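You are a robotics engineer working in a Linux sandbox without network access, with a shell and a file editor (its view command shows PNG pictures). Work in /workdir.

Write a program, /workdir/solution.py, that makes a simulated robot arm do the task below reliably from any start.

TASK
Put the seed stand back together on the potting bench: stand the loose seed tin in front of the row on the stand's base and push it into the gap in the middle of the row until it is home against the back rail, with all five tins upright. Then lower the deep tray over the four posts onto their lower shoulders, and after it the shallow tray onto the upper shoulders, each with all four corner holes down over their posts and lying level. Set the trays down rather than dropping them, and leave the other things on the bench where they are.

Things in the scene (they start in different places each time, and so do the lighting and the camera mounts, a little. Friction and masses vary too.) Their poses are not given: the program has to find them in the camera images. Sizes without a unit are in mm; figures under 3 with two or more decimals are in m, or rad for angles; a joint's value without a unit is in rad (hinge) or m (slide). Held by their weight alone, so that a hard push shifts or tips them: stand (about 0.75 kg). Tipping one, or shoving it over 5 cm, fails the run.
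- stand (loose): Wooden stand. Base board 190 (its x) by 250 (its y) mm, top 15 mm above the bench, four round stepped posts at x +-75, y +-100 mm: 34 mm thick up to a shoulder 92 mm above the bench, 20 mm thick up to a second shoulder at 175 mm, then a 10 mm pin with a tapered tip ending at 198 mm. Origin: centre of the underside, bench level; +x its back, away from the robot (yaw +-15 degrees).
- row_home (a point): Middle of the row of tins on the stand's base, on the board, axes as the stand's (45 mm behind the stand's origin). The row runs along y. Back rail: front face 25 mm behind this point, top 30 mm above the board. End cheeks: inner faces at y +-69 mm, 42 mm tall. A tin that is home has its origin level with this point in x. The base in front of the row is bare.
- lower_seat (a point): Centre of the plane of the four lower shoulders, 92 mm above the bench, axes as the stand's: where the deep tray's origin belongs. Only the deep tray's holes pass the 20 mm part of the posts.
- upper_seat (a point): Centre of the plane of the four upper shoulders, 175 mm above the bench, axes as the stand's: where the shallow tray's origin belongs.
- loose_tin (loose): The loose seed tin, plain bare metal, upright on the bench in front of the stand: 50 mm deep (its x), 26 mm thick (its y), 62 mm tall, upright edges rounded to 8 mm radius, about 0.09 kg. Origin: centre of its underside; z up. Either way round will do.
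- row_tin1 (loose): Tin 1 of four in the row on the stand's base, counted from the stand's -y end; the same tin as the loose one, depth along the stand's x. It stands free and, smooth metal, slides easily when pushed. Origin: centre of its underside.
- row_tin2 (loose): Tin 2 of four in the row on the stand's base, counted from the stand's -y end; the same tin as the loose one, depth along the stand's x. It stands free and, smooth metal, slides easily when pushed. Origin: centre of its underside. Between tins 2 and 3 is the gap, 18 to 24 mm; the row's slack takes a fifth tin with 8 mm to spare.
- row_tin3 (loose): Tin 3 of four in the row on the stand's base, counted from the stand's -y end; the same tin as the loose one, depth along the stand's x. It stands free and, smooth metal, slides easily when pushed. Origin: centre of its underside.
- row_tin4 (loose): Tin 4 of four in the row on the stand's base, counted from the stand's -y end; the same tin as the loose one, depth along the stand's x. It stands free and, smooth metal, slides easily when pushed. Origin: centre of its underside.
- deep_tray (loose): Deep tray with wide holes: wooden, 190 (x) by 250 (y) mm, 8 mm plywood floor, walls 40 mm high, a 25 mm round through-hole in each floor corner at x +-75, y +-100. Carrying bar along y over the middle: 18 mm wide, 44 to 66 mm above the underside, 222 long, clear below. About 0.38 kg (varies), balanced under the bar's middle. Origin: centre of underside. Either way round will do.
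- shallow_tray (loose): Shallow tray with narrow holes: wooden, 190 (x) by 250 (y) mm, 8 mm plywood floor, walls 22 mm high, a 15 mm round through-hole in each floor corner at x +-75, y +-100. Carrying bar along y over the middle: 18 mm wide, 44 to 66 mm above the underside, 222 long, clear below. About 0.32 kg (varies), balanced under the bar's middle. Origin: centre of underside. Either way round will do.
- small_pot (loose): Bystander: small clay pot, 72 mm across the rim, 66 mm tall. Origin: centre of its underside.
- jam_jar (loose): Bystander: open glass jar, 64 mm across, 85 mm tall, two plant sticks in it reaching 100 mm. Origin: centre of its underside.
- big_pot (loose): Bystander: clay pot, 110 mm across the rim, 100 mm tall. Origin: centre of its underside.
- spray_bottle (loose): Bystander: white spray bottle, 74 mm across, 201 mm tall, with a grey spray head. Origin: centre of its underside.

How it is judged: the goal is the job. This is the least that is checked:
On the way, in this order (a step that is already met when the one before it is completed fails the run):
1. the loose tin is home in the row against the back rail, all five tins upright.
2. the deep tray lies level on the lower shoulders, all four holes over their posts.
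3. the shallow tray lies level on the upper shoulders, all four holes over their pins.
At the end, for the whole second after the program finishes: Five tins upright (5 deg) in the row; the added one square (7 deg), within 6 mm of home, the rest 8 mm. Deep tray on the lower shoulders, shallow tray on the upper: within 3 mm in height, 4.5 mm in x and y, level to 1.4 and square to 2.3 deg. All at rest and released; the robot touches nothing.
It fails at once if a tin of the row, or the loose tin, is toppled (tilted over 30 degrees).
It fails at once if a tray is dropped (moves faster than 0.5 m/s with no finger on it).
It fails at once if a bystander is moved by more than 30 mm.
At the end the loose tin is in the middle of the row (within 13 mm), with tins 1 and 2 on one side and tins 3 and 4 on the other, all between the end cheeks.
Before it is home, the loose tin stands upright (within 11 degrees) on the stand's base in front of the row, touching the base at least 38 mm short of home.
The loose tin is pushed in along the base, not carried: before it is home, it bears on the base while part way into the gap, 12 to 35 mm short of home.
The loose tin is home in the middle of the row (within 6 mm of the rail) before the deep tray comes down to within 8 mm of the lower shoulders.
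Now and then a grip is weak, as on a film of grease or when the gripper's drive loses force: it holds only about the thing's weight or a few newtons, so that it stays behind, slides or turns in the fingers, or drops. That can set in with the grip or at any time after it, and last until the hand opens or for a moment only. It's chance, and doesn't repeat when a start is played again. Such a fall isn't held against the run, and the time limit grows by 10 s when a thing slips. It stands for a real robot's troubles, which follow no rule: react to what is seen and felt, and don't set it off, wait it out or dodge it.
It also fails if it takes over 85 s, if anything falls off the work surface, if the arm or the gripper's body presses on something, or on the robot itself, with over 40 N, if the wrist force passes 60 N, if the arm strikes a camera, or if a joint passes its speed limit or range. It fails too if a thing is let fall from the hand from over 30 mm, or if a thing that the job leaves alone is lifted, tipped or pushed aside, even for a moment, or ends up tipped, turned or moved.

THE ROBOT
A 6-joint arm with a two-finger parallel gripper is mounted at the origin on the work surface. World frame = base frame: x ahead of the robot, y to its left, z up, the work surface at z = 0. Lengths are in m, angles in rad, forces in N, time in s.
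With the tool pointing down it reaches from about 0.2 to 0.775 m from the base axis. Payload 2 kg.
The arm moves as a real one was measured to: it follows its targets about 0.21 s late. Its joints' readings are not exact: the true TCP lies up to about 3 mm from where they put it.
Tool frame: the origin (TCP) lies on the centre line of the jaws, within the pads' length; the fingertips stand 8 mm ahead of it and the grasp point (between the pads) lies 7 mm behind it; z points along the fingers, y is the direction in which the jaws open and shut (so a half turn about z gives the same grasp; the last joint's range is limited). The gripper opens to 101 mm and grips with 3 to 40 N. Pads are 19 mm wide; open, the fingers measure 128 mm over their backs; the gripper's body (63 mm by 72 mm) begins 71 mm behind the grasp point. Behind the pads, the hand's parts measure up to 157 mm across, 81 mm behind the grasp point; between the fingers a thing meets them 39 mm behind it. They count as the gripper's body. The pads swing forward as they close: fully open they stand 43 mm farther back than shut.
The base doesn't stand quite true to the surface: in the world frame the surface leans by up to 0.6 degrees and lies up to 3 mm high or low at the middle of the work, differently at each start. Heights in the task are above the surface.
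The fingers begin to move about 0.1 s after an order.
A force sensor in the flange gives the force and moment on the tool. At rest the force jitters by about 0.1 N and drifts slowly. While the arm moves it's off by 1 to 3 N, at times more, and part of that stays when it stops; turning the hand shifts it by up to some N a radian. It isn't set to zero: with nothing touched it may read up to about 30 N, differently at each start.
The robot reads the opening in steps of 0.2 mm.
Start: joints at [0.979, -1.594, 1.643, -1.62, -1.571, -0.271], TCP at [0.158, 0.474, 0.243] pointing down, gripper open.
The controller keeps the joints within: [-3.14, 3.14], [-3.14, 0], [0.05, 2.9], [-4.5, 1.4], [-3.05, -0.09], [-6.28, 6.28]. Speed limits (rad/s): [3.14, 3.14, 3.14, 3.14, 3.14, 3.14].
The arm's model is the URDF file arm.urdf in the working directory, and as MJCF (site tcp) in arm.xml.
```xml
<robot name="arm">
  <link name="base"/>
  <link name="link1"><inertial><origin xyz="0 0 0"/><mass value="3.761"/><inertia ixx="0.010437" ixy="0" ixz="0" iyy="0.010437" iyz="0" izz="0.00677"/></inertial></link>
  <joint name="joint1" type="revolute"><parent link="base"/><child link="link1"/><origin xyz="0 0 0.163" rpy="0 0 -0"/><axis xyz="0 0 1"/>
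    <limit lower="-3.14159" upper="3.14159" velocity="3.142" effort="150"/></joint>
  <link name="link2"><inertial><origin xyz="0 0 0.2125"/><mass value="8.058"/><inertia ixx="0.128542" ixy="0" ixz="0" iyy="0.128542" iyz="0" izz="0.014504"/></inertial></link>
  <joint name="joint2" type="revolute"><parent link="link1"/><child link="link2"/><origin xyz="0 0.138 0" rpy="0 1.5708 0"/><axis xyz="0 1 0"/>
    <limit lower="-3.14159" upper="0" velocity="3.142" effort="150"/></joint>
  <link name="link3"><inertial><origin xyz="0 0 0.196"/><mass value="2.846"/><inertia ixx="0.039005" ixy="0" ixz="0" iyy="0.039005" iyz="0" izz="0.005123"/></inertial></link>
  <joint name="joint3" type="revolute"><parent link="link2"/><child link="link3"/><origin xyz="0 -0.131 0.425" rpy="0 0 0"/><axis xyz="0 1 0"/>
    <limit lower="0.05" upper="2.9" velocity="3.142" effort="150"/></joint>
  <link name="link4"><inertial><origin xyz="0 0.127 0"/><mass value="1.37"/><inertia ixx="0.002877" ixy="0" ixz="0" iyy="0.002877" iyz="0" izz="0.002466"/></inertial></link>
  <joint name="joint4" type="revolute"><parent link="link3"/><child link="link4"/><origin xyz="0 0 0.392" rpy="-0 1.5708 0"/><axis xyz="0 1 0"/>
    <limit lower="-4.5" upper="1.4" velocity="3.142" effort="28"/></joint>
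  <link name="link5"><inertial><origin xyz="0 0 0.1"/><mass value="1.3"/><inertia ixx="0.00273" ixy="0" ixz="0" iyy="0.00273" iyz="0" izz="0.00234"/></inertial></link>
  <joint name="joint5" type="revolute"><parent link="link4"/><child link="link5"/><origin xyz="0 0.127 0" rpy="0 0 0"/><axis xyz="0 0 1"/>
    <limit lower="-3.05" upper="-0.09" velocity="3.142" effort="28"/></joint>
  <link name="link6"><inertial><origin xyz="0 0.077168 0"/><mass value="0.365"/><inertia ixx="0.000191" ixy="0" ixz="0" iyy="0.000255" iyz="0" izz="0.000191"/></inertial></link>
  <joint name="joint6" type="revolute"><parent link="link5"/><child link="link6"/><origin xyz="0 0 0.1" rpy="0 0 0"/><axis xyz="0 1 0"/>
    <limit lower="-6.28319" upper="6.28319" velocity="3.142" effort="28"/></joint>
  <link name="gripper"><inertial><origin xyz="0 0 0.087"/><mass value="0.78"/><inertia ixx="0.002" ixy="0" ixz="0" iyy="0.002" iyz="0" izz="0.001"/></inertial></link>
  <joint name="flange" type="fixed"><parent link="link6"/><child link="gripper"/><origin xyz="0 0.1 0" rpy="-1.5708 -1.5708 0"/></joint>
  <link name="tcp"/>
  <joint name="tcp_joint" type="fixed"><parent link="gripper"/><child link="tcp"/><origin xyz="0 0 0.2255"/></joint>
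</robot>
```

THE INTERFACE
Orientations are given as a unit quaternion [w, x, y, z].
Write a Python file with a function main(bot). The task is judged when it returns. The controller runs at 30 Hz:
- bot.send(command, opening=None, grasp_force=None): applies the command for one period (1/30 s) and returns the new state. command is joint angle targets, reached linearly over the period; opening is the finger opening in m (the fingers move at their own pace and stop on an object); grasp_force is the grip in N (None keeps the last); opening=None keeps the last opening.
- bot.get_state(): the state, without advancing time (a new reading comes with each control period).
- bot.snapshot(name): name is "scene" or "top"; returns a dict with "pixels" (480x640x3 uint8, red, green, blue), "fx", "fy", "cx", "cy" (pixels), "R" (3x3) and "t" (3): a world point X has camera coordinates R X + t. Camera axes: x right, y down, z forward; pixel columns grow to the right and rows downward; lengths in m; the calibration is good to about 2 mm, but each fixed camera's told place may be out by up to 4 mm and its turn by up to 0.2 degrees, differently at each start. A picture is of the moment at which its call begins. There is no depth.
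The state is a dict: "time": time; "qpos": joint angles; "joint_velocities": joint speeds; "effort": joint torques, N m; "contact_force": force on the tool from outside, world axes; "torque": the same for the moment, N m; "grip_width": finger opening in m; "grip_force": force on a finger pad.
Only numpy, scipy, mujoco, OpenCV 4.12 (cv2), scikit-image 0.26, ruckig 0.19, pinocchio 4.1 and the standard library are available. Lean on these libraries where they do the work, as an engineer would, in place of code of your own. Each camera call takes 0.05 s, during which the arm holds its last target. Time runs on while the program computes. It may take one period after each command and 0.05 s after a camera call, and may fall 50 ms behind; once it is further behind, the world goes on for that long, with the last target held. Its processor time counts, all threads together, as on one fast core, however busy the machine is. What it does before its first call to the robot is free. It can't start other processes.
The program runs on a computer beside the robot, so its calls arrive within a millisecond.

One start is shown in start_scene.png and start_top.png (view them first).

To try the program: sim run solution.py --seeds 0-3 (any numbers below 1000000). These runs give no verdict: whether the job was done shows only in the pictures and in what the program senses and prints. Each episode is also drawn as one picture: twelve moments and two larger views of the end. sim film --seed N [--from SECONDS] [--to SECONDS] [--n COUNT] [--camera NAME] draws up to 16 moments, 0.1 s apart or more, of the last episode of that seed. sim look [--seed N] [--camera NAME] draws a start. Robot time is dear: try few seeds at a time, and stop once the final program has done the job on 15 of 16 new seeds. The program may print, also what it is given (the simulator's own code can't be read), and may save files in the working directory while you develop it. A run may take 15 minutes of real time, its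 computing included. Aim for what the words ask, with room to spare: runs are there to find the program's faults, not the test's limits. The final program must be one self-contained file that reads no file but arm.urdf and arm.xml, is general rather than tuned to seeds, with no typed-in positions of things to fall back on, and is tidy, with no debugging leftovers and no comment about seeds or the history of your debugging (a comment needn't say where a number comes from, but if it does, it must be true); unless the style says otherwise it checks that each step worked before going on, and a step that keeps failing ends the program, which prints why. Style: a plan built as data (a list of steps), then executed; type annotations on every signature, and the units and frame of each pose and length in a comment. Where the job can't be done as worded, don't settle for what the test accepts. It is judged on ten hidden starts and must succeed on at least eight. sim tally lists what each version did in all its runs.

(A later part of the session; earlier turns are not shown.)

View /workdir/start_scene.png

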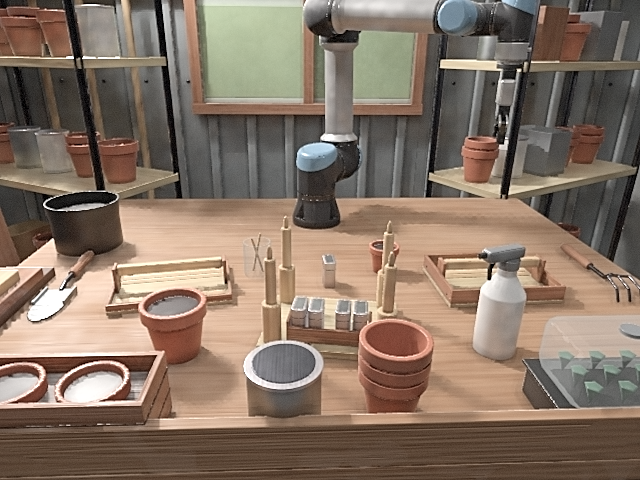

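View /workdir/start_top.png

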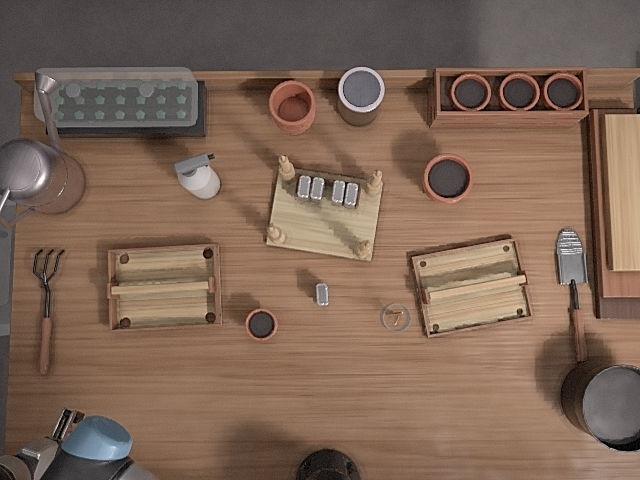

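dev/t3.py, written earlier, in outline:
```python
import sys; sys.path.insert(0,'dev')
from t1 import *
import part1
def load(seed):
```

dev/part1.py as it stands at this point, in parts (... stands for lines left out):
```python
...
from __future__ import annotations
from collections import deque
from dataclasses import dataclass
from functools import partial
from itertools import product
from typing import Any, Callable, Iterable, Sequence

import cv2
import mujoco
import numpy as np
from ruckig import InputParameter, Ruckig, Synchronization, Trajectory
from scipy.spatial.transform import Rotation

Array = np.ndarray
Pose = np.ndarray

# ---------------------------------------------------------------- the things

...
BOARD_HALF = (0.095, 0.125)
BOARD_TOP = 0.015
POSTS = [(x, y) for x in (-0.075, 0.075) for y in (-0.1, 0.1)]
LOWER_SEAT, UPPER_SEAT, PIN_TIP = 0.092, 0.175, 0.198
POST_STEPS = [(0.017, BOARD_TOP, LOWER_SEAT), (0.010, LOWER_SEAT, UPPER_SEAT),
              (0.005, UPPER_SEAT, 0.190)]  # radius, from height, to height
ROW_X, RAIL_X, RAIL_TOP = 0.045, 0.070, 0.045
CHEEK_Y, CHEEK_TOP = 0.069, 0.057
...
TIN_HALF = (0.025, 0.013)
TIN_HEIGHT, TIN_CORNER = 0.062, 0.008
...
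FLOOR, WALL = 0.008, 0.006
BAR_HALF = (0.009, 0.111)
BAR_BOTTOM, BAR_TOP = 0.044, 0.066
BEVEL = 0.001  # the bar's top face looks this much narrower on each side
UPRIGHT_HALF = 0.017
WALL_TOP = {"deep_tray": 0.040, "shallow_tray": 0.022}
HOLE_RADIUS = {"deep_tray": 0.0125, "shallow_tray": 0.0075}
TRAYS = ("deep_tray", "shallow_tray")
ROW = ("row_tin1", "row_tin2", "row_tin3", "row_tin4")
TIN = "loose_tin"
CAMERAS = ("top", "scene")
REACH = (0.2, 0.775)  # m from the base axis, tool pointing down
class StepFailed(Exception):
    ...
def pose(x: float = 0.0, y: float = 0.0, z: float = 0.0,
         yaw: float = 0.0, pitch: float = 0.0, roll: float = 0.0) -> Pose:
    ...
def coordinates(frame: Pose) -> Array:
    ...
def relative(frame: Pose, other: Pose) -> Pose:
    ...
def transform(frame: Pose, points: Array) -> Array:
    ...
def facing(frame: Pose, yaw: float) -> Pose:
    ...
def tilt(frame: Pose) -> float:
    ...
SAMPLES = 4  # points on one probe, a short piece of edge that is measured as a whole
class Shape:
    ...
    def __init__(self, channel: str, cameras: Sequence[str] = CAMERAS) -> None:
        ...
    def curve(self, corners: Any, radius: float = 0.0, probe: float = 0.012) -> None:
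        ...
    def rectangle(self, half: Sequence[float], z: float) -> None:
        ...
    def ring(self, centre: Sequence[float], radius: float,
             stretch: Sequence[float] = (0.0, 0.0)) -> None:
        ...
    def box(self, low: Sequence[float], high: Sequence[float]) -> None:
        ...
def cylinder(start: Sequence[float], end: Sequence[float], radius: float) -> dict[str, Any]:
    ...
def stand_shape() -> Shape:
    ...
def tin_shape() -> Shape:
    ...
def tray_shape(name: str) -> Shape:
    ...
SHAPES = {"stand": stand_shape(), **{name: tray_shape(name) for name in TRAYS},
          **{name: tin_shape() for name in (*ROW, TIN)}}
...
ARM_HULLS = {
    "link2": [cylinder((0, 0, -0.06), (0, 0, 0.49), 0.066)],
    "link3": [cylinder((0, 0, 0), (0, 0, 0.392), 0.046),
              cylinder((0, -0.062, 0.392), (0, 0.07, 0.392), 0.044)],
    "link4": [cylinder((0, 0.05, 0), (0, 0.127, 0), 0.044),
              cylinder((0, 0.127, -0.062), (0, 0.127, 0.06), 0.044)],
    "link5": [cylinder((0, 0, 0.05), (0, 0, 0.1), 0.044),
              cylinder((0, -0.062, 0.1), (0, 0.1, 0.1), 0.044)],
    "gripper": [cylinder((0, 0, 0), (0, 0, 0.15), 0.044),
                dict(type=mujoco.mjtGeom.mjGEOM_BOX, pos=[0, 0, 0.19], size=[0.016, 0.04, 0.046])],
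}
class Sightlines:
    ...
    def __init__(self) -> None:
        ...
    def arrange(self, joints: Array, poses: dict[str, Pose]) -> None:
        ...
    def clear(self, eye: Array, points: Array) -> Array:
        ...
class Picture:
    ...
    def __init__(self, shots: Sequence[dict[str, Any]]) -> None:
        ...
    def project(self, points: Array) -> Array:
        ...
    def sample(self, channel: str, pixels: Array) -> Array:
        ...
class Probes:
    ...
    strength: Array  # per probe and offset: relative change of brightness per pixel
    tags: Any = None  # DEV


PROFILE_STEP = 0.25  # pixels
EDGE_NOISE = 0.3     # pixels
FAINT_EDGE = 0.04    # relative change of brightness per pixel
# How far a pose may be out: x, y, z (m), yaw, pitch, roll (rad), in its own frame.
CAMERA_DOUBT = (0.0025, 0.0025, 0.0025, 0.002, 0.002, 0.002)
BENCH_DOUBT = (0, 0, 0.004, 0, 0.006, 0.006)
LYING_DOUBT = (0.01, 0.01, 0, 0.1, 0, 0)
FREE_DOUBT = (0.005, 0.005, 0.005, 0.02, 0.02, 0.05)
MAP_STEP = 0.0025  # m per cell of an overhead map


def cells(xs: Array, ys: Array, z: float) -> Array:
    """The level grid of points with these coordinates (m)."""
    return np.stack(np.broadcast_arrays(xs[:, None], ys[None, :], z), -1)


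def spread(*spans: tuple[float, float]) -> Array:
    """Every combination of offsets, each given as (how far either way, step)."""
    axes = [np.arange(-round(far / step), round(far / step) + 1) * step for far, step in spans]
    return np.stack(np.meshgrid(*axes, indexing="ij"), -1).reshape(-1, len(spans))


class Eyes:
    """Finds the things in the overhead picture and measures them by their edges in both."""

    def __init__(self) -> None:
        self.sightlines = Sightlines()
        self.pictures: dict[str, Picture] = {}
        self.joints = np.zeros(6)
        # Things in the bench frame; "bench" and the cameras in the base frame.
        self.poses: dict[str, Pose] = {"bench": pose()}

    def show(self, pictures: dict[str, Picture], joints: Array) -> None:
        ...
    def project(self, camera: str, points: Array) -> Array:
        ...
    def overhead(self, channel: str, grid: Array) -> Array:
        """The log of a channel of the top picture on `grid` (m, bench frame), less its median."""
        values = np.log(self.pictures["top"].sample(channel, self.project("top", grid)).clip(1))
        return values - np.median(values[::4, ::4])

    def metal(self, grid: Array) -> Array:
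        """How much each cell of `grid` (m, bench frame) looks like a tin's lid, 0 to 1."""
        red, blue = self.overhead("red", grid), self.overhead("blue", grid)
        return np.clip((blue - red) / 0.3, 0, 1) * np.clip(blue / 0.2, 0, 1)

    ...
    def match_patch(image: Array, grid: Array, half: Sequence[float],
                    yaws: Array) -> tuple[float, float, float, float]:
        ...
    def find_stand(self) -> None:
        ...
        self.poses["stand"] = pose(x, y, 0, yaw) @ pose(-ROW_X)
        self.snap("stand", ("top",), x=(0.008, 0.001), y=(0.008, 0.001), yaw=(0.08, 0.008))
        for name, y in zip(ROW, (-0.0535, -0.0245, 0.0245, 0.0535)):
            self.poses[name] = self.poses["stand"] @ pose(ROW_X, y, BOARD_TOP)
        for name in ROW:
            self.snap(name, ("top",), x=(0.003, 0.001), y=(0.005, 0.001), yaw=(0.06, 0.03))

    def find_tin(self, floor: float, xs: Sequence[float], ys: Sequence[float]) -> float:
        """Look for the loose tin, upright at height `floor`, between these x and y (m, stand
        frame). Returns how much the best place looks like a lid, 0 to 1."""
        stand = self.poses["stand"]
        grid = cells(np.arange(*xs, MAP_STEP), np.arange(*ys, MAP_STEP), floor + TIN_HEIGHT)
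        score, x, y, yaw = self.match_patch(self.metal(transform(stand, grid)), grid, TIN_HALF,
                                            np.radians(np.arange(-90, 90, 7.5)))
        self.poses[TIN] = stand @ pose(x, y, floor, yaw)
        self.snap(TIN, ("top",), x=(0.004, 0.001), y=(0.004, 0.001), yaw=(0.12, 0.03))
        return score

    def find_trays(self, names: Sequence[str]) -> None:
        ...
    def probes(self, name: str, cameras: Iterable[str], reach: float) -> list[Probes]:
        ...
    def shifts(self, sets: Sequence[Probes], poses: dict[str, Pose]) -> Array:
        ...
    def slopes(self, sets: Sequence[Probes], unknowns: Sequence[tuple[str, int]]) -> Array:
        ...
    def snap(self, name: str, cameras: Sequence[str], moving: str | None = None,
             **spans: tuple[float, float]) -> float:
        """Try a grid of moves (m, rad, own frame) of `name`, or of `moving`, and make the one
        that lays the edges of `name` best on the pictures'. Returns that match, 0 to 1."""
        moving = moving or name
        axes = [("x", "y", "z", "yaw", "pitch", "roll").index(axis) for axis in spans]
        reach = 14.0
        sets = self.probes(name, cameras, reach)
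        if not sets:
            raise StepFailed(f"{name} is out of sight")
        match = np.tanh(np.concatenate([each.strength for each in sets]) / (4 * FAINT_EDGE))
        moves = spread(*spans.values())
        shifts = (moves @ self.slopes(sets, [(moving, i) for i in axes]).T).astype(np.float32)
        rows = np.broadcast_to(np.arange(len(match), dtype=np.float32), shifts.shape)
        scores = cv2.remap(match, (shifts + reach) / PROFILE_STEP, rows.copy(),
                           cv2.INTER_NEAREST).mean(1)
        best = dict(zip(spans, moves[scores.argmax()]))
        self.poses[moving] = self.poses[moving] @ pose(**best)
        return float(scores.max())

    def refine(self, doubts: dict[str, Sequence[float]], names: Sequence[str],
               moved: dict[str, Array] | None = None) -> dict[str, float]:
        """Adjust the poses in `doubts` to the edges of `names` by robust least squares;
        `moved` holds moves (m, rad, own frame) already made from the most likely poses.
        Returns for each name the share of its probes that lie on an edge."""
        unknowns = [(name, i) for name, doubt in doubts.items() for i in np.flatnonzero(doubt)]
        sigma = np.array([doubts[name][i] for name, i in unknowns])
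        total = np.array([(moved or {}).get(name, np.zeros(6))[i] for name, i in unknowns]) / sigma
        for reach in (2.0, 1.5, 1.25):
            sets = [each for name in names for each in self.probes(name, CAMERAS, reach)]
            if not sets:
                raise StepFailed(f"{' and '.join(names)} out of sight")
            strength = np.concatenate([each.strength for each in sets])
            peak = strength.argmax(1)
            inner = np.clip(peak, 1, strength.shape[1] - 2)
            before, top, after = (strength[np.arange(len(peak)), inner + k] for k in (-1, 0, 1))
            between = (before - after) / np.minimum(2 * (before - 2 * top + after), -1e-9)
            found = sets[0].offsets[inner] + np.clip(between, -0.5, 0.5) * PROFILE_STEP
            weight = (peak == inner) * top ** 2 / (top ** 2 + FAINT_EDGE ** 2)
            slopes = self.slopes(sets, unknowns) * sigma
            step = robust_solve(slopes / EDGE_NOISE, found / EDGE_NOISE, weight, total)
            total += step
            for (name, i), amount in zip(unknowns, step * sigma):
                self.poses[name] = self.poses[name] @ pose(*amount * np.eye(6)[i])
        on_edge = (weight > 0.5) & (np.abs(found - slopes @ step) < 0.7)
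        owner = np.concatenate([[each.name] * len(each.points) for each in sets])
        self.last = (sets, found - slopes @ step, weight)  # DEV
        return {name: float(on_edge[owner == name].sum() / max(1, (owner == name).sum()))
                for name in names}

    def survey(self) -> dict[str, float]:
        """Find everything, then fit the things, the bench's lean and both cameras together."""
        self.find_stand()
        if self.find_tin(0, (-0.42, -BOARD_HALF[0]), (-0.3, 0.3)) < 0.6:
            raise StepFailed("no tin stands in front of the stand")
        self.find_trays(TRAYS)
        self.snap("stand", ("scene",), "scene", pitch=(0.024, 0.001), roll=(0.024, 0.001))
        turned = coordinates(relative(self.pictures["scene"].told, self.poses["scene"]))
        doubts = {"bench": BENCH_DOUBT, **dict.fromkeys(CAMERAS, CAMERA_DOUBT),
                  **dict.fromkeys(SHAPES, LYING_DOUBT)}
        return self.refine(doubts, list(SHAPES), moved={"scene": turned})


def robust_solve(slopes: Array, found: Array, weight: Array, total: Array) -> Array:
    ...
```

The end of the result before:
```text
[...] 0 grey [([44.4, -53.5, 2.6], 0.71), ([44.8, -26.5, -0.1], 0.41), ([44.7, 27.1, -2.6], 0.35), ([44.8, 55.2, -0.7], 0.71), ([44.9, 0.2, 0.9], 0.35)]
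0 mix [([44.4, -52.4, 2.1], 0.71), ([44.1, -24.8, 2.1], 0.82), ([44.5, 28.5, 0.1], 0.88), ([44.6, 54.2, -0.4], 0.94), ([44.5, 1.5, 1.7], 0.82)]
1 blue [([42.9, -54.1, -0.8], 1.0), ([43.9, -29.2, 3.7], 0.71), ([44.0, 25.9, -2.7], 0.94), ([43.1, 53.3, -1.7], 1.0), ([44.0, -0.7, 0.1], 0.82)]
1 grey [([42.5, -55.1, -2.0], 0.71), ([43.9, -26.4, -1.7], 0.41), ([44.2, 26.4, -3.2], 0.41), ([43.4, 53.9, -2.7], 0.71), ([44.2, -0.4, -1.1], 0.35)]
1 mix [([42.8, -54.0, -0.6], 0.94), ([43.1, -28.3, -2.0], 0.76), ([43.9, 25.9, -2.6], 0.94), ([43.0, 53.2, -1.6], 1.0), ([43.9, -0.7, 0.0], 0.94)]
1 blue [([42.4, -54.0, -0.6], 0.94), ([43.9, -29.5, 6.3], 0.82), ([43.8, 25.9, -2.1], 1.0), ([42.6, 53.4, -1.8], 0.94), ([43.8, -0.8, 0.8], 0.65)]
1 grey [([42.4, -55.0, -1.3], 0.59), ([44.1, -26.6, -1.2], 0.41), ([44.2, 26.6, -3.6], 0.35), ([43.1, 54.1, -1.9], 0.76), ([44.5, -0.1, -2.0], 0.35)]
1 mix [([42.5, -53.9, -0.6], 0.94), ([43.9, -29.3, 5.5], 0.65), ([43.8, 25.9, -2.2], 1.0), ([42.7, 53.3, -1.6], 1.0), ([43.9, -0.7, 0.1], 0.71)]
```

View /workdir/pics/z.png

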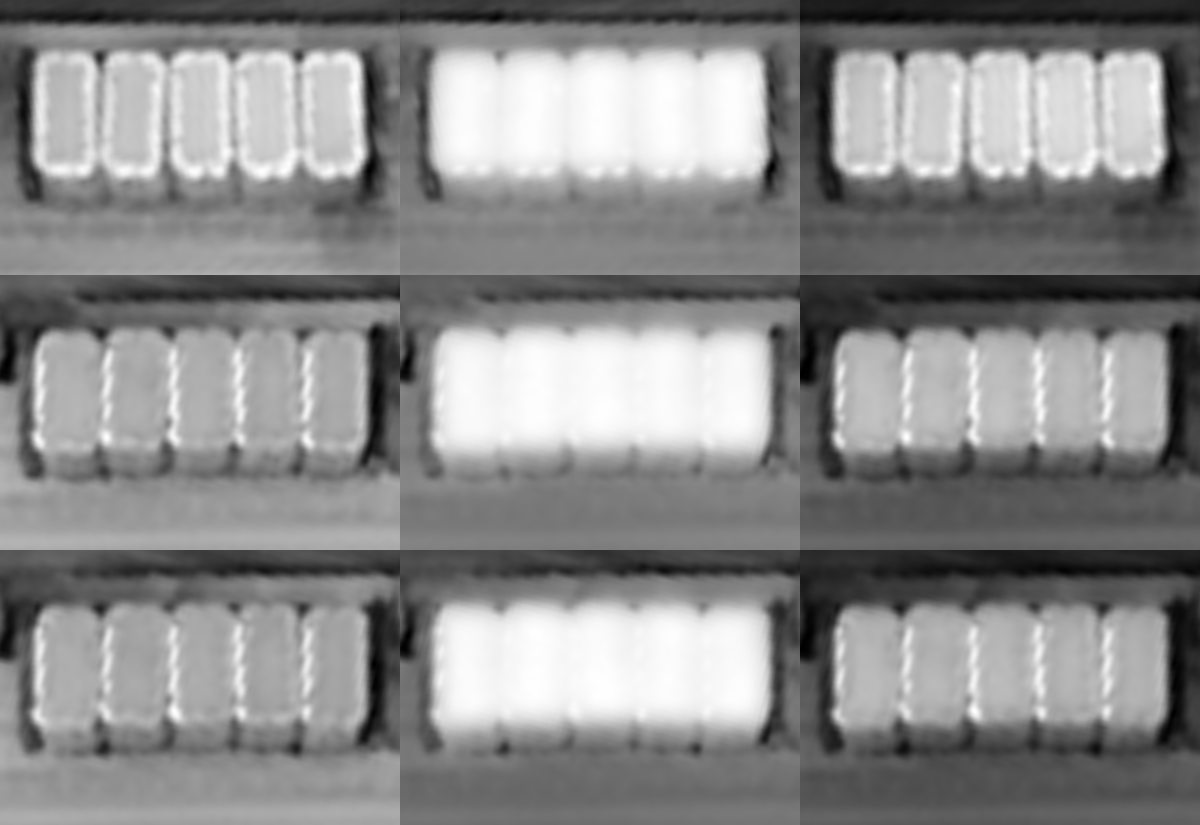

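```bash
cd /workdir; cat > dev/t4.py <<'E'
import sys; sys.path.insert(0,'dev')
from t3 import *
ims=[]
for seed,t,name,z in ((0,41.6,'deep_tray',.211),(0,62,'shallow_tray',.211),(1,33.2,'deep_tray',.212),(1,39.6,'deep_tray',.092)):
    S=load(seed);E=Eyes();show(E,S[0]);E.survey();s=show(E,S,t);del E.poses[TIN]
    E.poses[name]=E.poses['stand']@pose(z=z);E.snap('stand',CAMERAS,x=(.004,.001));E.refine({'stand':LYING_DOUBT},['stand'])
    out=[]
    for dx in (-.003,-.0015,.0015,.003,0):
        E.poses[name]=E.poses['stand']@pose(dx,0,z+dx*.35)
        r=E.refine({name:FREE_DOUBT},[name]);c=coordinates(relative(E.poses['stand'],E.poses[name]))*U
        sets,rr,w=E.last;n=len(sets[0].points);ok=(w>.5)&(abs(rr)<.7)
        print(seed,name,dx,c,'top %d %.2f scene %d %.2f'%(n,ok[:n].mean(),len(ok)-n,ok[n:].mean()))
    u,v=E.project('top',E.poses[name][:3,3]).astype(int);a=draw(E,'top',s[1],(u-85,v-70,u+85,v+70),5)
    ims.append(a)
cv2.imwrite('pics/z.png',np.vstack([np.hstack(ims[:2]),np.hstack(ims[2:])]))
E
python dev/t4.py
```

View /workdir/pics/z.png

```text
0 deep_tray -0.003 [ -1.8  -1.4 209.6  -0.1  -0.5  -0.2] top 123 0.45 scene 253 0.58
0 deep_tray -0.0015 [  1.1  -0.9 210.8  -0.2  -0.6  -0. ] top 126 0.71 scene 252 0.58
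0 deep_tray 0.0015 [  1.1  -0.9 210.8  -0.2  -0.6  -0. ] top 126 0.71 scene 252 0.58
0 deep_tray 0.003 [  1.1  -0.9 210.8  -0.2  -0.6  -0. ] top 126 0.71 scene 252 0.57
0 deep_tray 0 [  1.1  -0.9 210.7  -0.2  -0.6  -0. ] top 126 0.71 scene 252 0.57
0 shallow_tray -0.003 [ -2.1  -0.2 210.5  -0.2   0.6   0.2] top 110 0.45 scene 187 0.67
0 shallow_tray -0.0015 [  1.1   0.3 211.5  -0.1   0.3   0.3] top 115 0.71 scene 187 0.67
0 shallow_tray 0.0015 [  1.1   0.3 211.5  -0.1   0.3   0.3] top 115 0.70 scene 187 0.67
0 shallow_tray 0.003 [  1.1   0.3 211.5  -0.1   0.3   0.3] top 115 0.70 scene 187 0.67
0 shallow_tray 0 [  1.1   0.3 211.5  -0.1   0.3   0.3] top 115 0.70 scene 187 0.67
1 deep_tray -0.003 [ -1.3  -0.4 212.8   0.2   0.3  -0. ] top 107 0.75 scene 228 0.70
1 deep_tray -0.0015 [ -1.3  -0.4 212.8   0.2   0.3  -0. ] top 107 0.75 scene 228 0.70
1 deep_tray 0.0015 [ -1.3  -0.4 212.9   0.2   0.3  -0. ] top 107 0.75 scene 228 0.70
1 deep_tray 0.003 [ -1.3  -0.4 212.9   0.2   0.3  -0. ] top 107 0.75 scene 228 0.70
1 deep_tray 0 [ -1.3  -0.4 212.9   0.2   0.3  -0. ] top 107 0.75 scene 228 0.70
1 deep_tray -0.003 [-0.9  1.2 92.2 -0.2 -0.2  0.2] top 61 0.67 scene 208 0.66
1 deep_tray -0.0015 [-0.9  1.2 92.2 -0.2 -0.2  0.2] top 61 0.66 scene 208 0.65
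1 deep_tray 0.0015 [-0.9  1.2 92.2 -0.2 -0.2  0.2] top 61 0.67 scene 208 0.66
1 deep_tray 0.003 [-0.9  1.2 92.2 -0.2 -0.2  0.2] top 61 0.66 scene 208 0.65
1 deep_tray 0 [-0.9  1.2 92.2 -0.2 -0.2  0.2] top 61 0.64 scene 208 0.66
```

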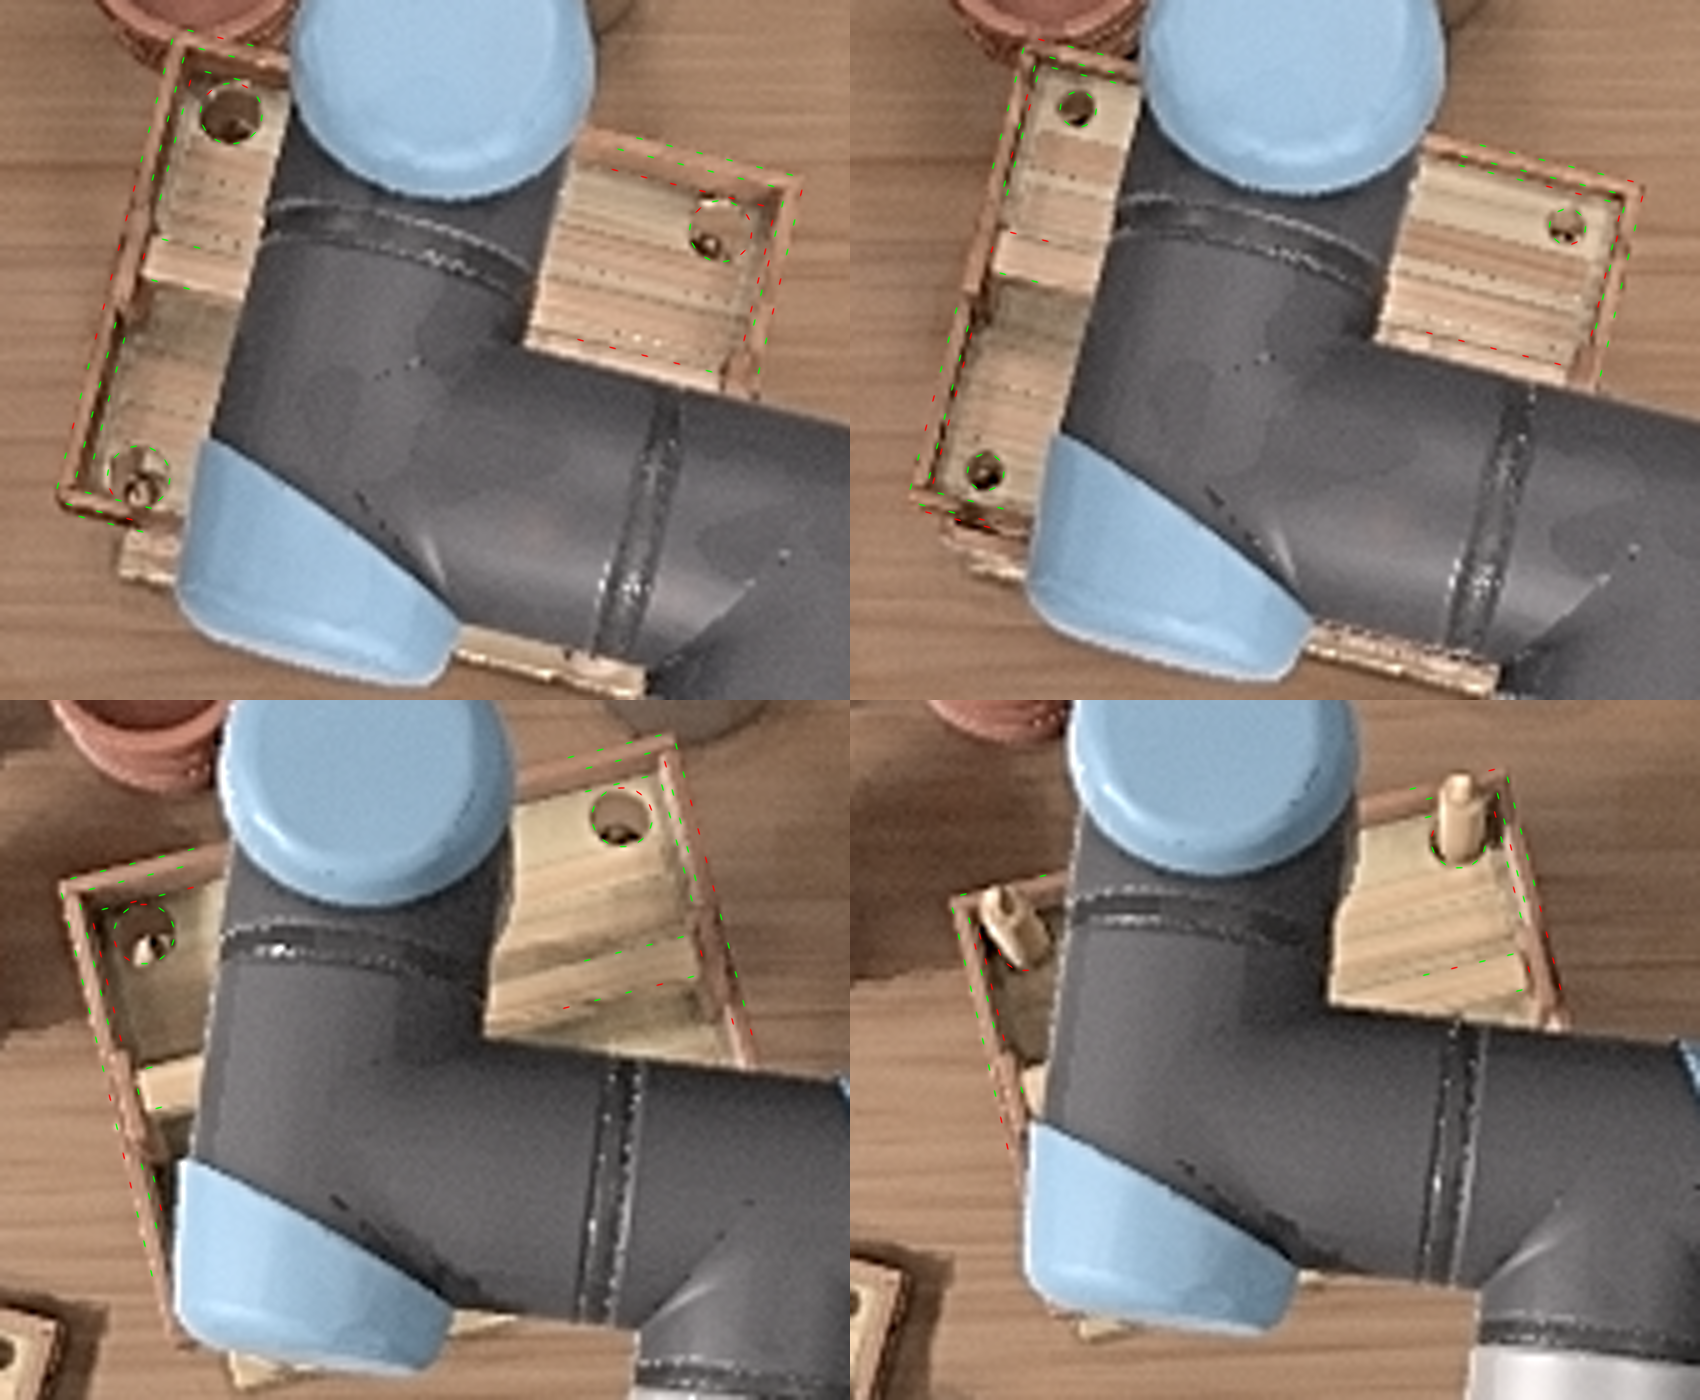

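```bash
cd /workdir; python - <<'E'
s=open('dev/part1.py').read()
def rep(a,b,n=1):
    global s
    assert s.count(a)>=1,a
    s=s.replace(a,b)
rep("from scipy.spatial.transform","from scipy.optimize import differential_evolution\nfrom scipy.spatial.transform")
rep('''        """The log of a channel of the top picture on `grid` (m, bench frame), less its median."""
        values = np.log(self.pictures["top"].sample(channel, self.project("top", grid)).clip(1))
        return values - np.median(values[::4, ::4])
''','''        """The top picture on `grid` (m, bench frame): a channel's log ratio to the bench's."""
        work = cells(np.arange(*REACH, 0.02), np.arange(-0.5, 0.5, 0.02), 0)
        values, usual = (self.pictures["top"].sample(channel, self.project("top", each))
                         for each in (grid, work))
        return np.log(values.clip(1) / np.median(usual))
''')
rep('''        return np.clip((blue - red) / 0.3, 0, 1) * np.clip(blue / 0.2, 0, 1)
''','''        return np.clip((blue - red - 0.08) / 0.25, 0, 1) * np.clip(blue / 0.2, 0, 1)
''')
rep('''        self.snap(TIN, ("top",), x=(0.004, 0.001), y=(0.004, 0.001), yaw=(0.12, 0.03))
        return score
''','''        print('   lid', score)  # DEV
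        if score < 0.65:
            return False
        self.snap(TIN, ("top",), x=(0.004, 0.001), y=(0.004, 0.001), yaw=(0.12, 0.03))
        return self.refine({TIN: LYING_DOUBT}, [TIN])[TIN] > 0.7

    def find_lid(self, y: float) -> tuple[float, float]:
        """Along the line at `y` through the row (m, stand frame): the x of the best place for
        a tin, and the share of that place that looks like a lid."""
        step = 0.0005
        xs = np.arange(-0.05, RAIL_X + 0.012, step)
        lane = cells(xs, y + np.arange(-2, 3) * MAP_STEP, BOARD_TOP + TIN_HEIGHT)
        lane = transform(self.poses["stand"], lane)
        grey = (self.overhead("blue", lane) - self.overhead("red", lane)).mean(1)
        length = round(2 * TIN_HALF[0] / step)
        start = np.convolve(grey, np.ones(length), "valid").argmax()
        place = slice(start, start + length)
        return float(xs[place].mean()), float(self.metal(lane)[place].mean())
''')
rep('''ys: Sequence[float]) -> float:
        """Look for the loose tin, upright at height `floor`, between these x and y (m, stand
        frame). Returns how much the best place looks like a lid, 0 to 1."""''','''ys: Sequence[float]) -> bool:
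        """Whether the loose tin stands at height `floor` between these x and y (m, stand
        frame)."""''')
rep('''        if self.find_tin(0, (-0.42, -BOARD_HALF[0]), (-0.3, 0.3)) < 0.6:''','''        if not self.find_tin(0, *BEFORE_STAND):''')
rep('''MAP_STEP = 0.0025''','''BEFORE_STAND = ((-0.42, -0.09), (-0.3, 0.3))  # x and y ranges: m, stand frame
MAP_STEP = 0.0025''')
rep('''FREE_DOUBT = (0.005, 0.005, 0.005, 0.02, 0.02, 0.05)
''','''HELD_DOUBT = (0.005, 0.005, 0.005, 0.02, 0.002, 0.05)  # the jaws fix a tray's pitch
FREE_DOUBT = (0.005, 0.005, 0.005, 0.05, 0.05, 0.05)
''')
rep('''             **spans: tuple[float, float]) -> float:''','''             **spans: tuple[float, float]) -> None:''')
rep('''on the pictures'. Returns that match, 0 to 1."""''','''on the pictures'."""''')
rep('''                           cv2.INTER_NEAREST).mean(1)
''','''                           cv2.INTER_NEAREST) @ shares(sets)
''')
rep('''        return float(scores.max())
''','''
    def search(self, name: str, spans: Sequence[float], seed: int) -> None:
        """Like snap(), over all moves within `spans` (x, y, z in m, yaw, pitch, roll in rad;
        own frame), by differential evolution."""
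        sets, start = self.probes(name, CAMERAS, 1.0), self.poses[name]
        gradients = {}
        for each in sets:
            image = cv2.GaussianBlur(np.log(self.pictures[each.camera].channels["luma"]), (0, 0), 1)
            gradients[each.camera] = cv2.merge(
                [cv2.Sobel(image, -1, *order, scale=1 / 8) for order in ((1, 0), (0, 1))])

        def mismatch(moves: Array) -> Array:
            turns = Rotation.from_euler("ZYX", moves[3:].T).as_matrix().transpose(0, 2, 1)
            total = np.zeros(len(turns))
            for each in sets:
                points = transform(start, each.points[::2] @ turns + moves[:3].T[:, None])
                pixels = self.project(each.camera, points).astype(np.float32)
                gradient = cv2.remap(gradients[each.camera], pixels, None, cv2.INTER_LINEAR)
                across = np.einsum("mpi,pi->mp", gradient, each.normals[::2])
                total -= np.tanh(np.abs(across) / (2 * FAINT_EDGE)).mean(1)
            return total

        best = differential_evolution(mismatch, [(-far, far) for far in spans], popsize=40,
                                      maxiter=80, tol=0, mutation=(0.3, 0.8), recombination=0.9,
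                                      strategy="randtobest1bin", polish=False, vectorized=True,
                                      updating="deferred", rng=seed)
        self.poses[name] = start @ pose(*best.x)
''')
rep('''        Returns for each name the share of its probes that lie on an edge."""''','''        Returns for each name the share of its probes that lie on an edge, the lower one
        if two cameras see it."""''')
rep('''        owner = np.concatenate([[each.name] * len(each.points) for each in sets])
''','''        parts = np.split(on_edge, np.cumsum([len(each.points) for each in sets])[:-1])
''')
rep('''        return {name: float(on_edge[owner == name].sum() / max(1, (owner == name).sum()))
                for name in names}
''','''        return {name: min((float(part.mean()) for part, each in zip(parts, sets)
                           if each.name == name), default=0.0) for name in names}

    def measure_tray(self, name: str, doubt: Sequence[float]) -> float:
        """Measure a tray that is within about 8 mm of its noted pose; returns as refine().
        Its many parallel edges can mislead, most of all in the scene camera's depth, so the
        fit is started from several depths."""
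        self.snap(name, CAMERAS, x=(0.008, 0.001), y=(0.008, 0.001), z=(0.006, 0.001))
        self.snap(name, CAMERAS, y=(0.003, 0.001), z=(0.003, 0.001), yaw=(0.01, 0.005),
                  roll=(0.06, 0.006))
        start, fits = self.poses[name], []
        sight = relative(self.poses["bench"], self.poses["scene"])[:3, 3] - start[:3, 3]
        for depth in (0.0, -0.003, 0.003):
            self.poses[name] = pose(*depth * sight / np.linalg.norm(sight)) @ start
            support = self.refine({name: doubt}, [name])[name]
            fits.append((self.agreement, support, self.poses[name]))
        _, support, self.poses[name] = max(fits, key=lambda fit: fit[0])
        return support

    def hunt_tray(self, name: str, centre: Pose, spans: Sequence[float]) -> bool:
        """Whether a tray is found within `spans` (see search()) of `centre` (bench frame)."""
        for seed in range(3):
            self.poses[name] = centre
            self.search(name, spans, seed)
            support = self.measure_tray(name, FREE_DOUBT)
            print('   hunt', support, np.round(coordinates(relative(self.poses['stand'], self.poses[name])) * ([1e3] * 3 + [57.3] * 3), 1))  # DEV
            if support > SURE:
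                return True
        return False
''')
rep('''        self.last = (''','''        self.agreement = float(on_edge @ shares(sets))
        self.last = (''')
rep('''        self.joints = np.zeros(6)
''','''        self.joints = np.zeros(6)
        self.agreement = 0.0  # share of probes on an edge in the last fit, mean of the cameras
''')
rep('''class Eyes:''','''def shares(sets: Sequence[Probes]) -> Array:
    """A weight for each probe that makes all the sets count alike; they add up to one."""
    counts = np.array([len(each.points) for each in sets])
    return np.repeat(1 / counts / len(sets), counts)


class Eyes:''')
rep('''# How far a pose may''','''PLAUSIBLE, SURE = 0.35, 0.5  # shares of probes on an edge: near a known pose, after a search
# How far a pose may''')
open('dev/part1.py','w').write(s)
E
cat > dev/t5.py <<'E'
import sys; sys.path.insert(0,'dev')
from t3 import *
rng=np.random.default_rng(0)
for seed,t,name,z in ((0,41.6,'deep_tray',.211),(0,62,'shallow_tray',.211),(1,33.2,'deep_tray',.212),(1,39.6,'deep_tray',.092),(1,26,'deep_tray',.15)):
    S=load(seed);E=Eyes();show(E,S[0]);E.survey();s=show(E,S,t);del E.poses[TIN]
    E.poses[name]=E.poses['stand']@pose(z=z);E.snap('stand',CAMERAS,x=(.004,.001));E.refine({'stand':LYING_DOUBT},['stand'])
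    t0=time.process_time();print(seed,name,E.measure_tray(name,HELD_DOUBT),coordinates(relative(E.poses['stand'],E.poses[name]))*U,time.process_time()-t0)
    sp=np.array([.025,.025,.06,.12,.22,.22])
    for k in range(3):
        t0=time.process_time();print(E.hunt_tray(name,E.poses['stand']@pose(z=z)@pose(*sp*rng.uniform(-.7,.7,6)),sp),time.process_time()-t0)
E
python dev/t5.py; python dev/t1.py 4 | grep -E "time|lid"
```

```text
   lid 0.9242393970489502
0 deep_tray 0.5889328063241107 [  0.9  -1.  210.9  -0.2  -0.3  -0.1] 0.21711335300000023
   hunt 0.5407725321888412 [  1.4  -0.9 209.8  -0.2  -1.2   0. ]
True 0.774494255
   hunt 0.5866141732283464 [  1.   -1.  211.   -0.1  -0.4  -0. ]
True 0.9172186660000001
   hunt 0.5753968253968254 [  1.   -1.  210.9  -0.2  -0.5  -0.1]
True 0.6158794780000001
   lid 0.9242393970489502
0 shallow_tray 0.6684491978609626 [  1.1   0.2 211.3  -0.    0.2   0.3] 0.20172449600000064
   hunt 0.5414634146341464 [  2.5   0.8 206.2  -0.5  -3.1   0.7]
True 0.7693464279999995
   hunt 0.6684491978609626 [  1.1   0.3 211.5  -0.1   0.3   0.3]
True 0.7673411449999996
   hunt 0.6737967914438503 [  1.1   0.3 211.5  -0.    0.4   0.2]
True 0.733982264999999
   lid 0.8892534375190735
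1 deep_tray 0.7149122807017544 [ -1.6  -0.2 212.8   0.2   0.2  -0.1] 0.291091033999999
   hunt 0.7017543859649122 [ -1.6  -0.3 212.8   0.3   0.2  -0.1]
True 0.8952677270000002
   hunt 0.6973684210526315 [ -1.6  -0.3 212.8   0.3   0.2  -0.1]
True 0.6835050149999997
   hunt 0.706140350877193 [ -1.6  -0.3 212.8   0.3   0.2  -0.1]
True 0.849760753
   lid 0.8892534375190735
1 deep_tray 0.639344262295082 [-1.1  1.1 92.2 -0.2 -0.2  0.1] 0.20080198700000018
   hunt 0.6634615384615384 [-0.9  1.2 92.1 -0.2 -0.3  0.1]
True 0.8052837119999996
   hunt 0.458128078817734 [-0.3  3.5 84.2 -1.7 -3.6 -0.4]
   hunt 0.6557377049180327 [-0.8  1.2 92.2 -0.2 -0.3  0.2]
True 1.3730304209999993
   hunt 0.6557377049180327 [-0.9  1.2 92.2 -0.2 -0.3  0.1]
True 0.8405674639999994
   lid 0.8892534375190735
1 deep_tray 0.13574660633484162 [-11.5  -5.6 141.6   0.7  -0.   -1.2] 0.28501246900000154
   hunt 0.18951612903225806 [-17.5   1.2 196.8  -0.1  -5.5  19.8]
   hunt 0.1927710843373494 [-17.5   1.1 197.2  -0.1  -5.6  19.5]
   hunt 0.1935483870967742 [-17.5   1.3 197.1  -0.2  -5.7  19.8]
False 2.917496515
   hunt 0.23766816143497757 [-15.7  -7.4 130.8  -3.6  -1.  -10.1]
   hunt 0.203125 [-14.1  -1.5 107.2   0.4  -6.   -3.2]
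   hunt 0.2159090909090909 [-14.1  -1.5 107.1   0.5  -6.2  -3.2]
False 2.9921480529999975
   hunt 0.2727272727272727 [-19.8  21.  221.1   1.2 -16.4  -4. ]
   hunt 0.2766798418972332 [-19.7  21.  221.1   1.2 -16.4  -4. ]
   hunt 0.26877470355731226 [-19.8  21.  221.1   1.2 -16.4  -4. ]
False 2.752281798000002
   lid 0.888063371181488
0 time 1.1850029860000002 [ 73.  53.  38.  94.  76. 100.  76. 100.]
   lid 0.9390484690666199
1 time 1.1775522830000003 [ 69.  63.  42. 100. 100. 100. 100. 100.]
   lid 0.8583276867866516
2 time 1.154417312 [ 66.  59.  57. 100. 100. 100. 100. 100.]
   lid 0.9239789247512817
3 time 1.199661752 [ 69.  51.  45. 100. 100. 100. 100. 100.]
   lid 0.8632852435112
4 time 1.114663126 [ 69.  50.  47. 100. 100.  88. 100. 100.]
   lid 0.8496548533439636
5 time 0.9130364049999997 [ 64.  56.  48. 100. 100. 100. 100. 100.]
   lid 0.8863581418991089
6 time 1.1651246569999998 [ 67.  53.  70. 100. 100.  88.  88. 100.]
   lid 0.8929434418678284
7 time 1.174124483 [ 70.  56.  62. 100. 100. 100. 100. 100.]
```

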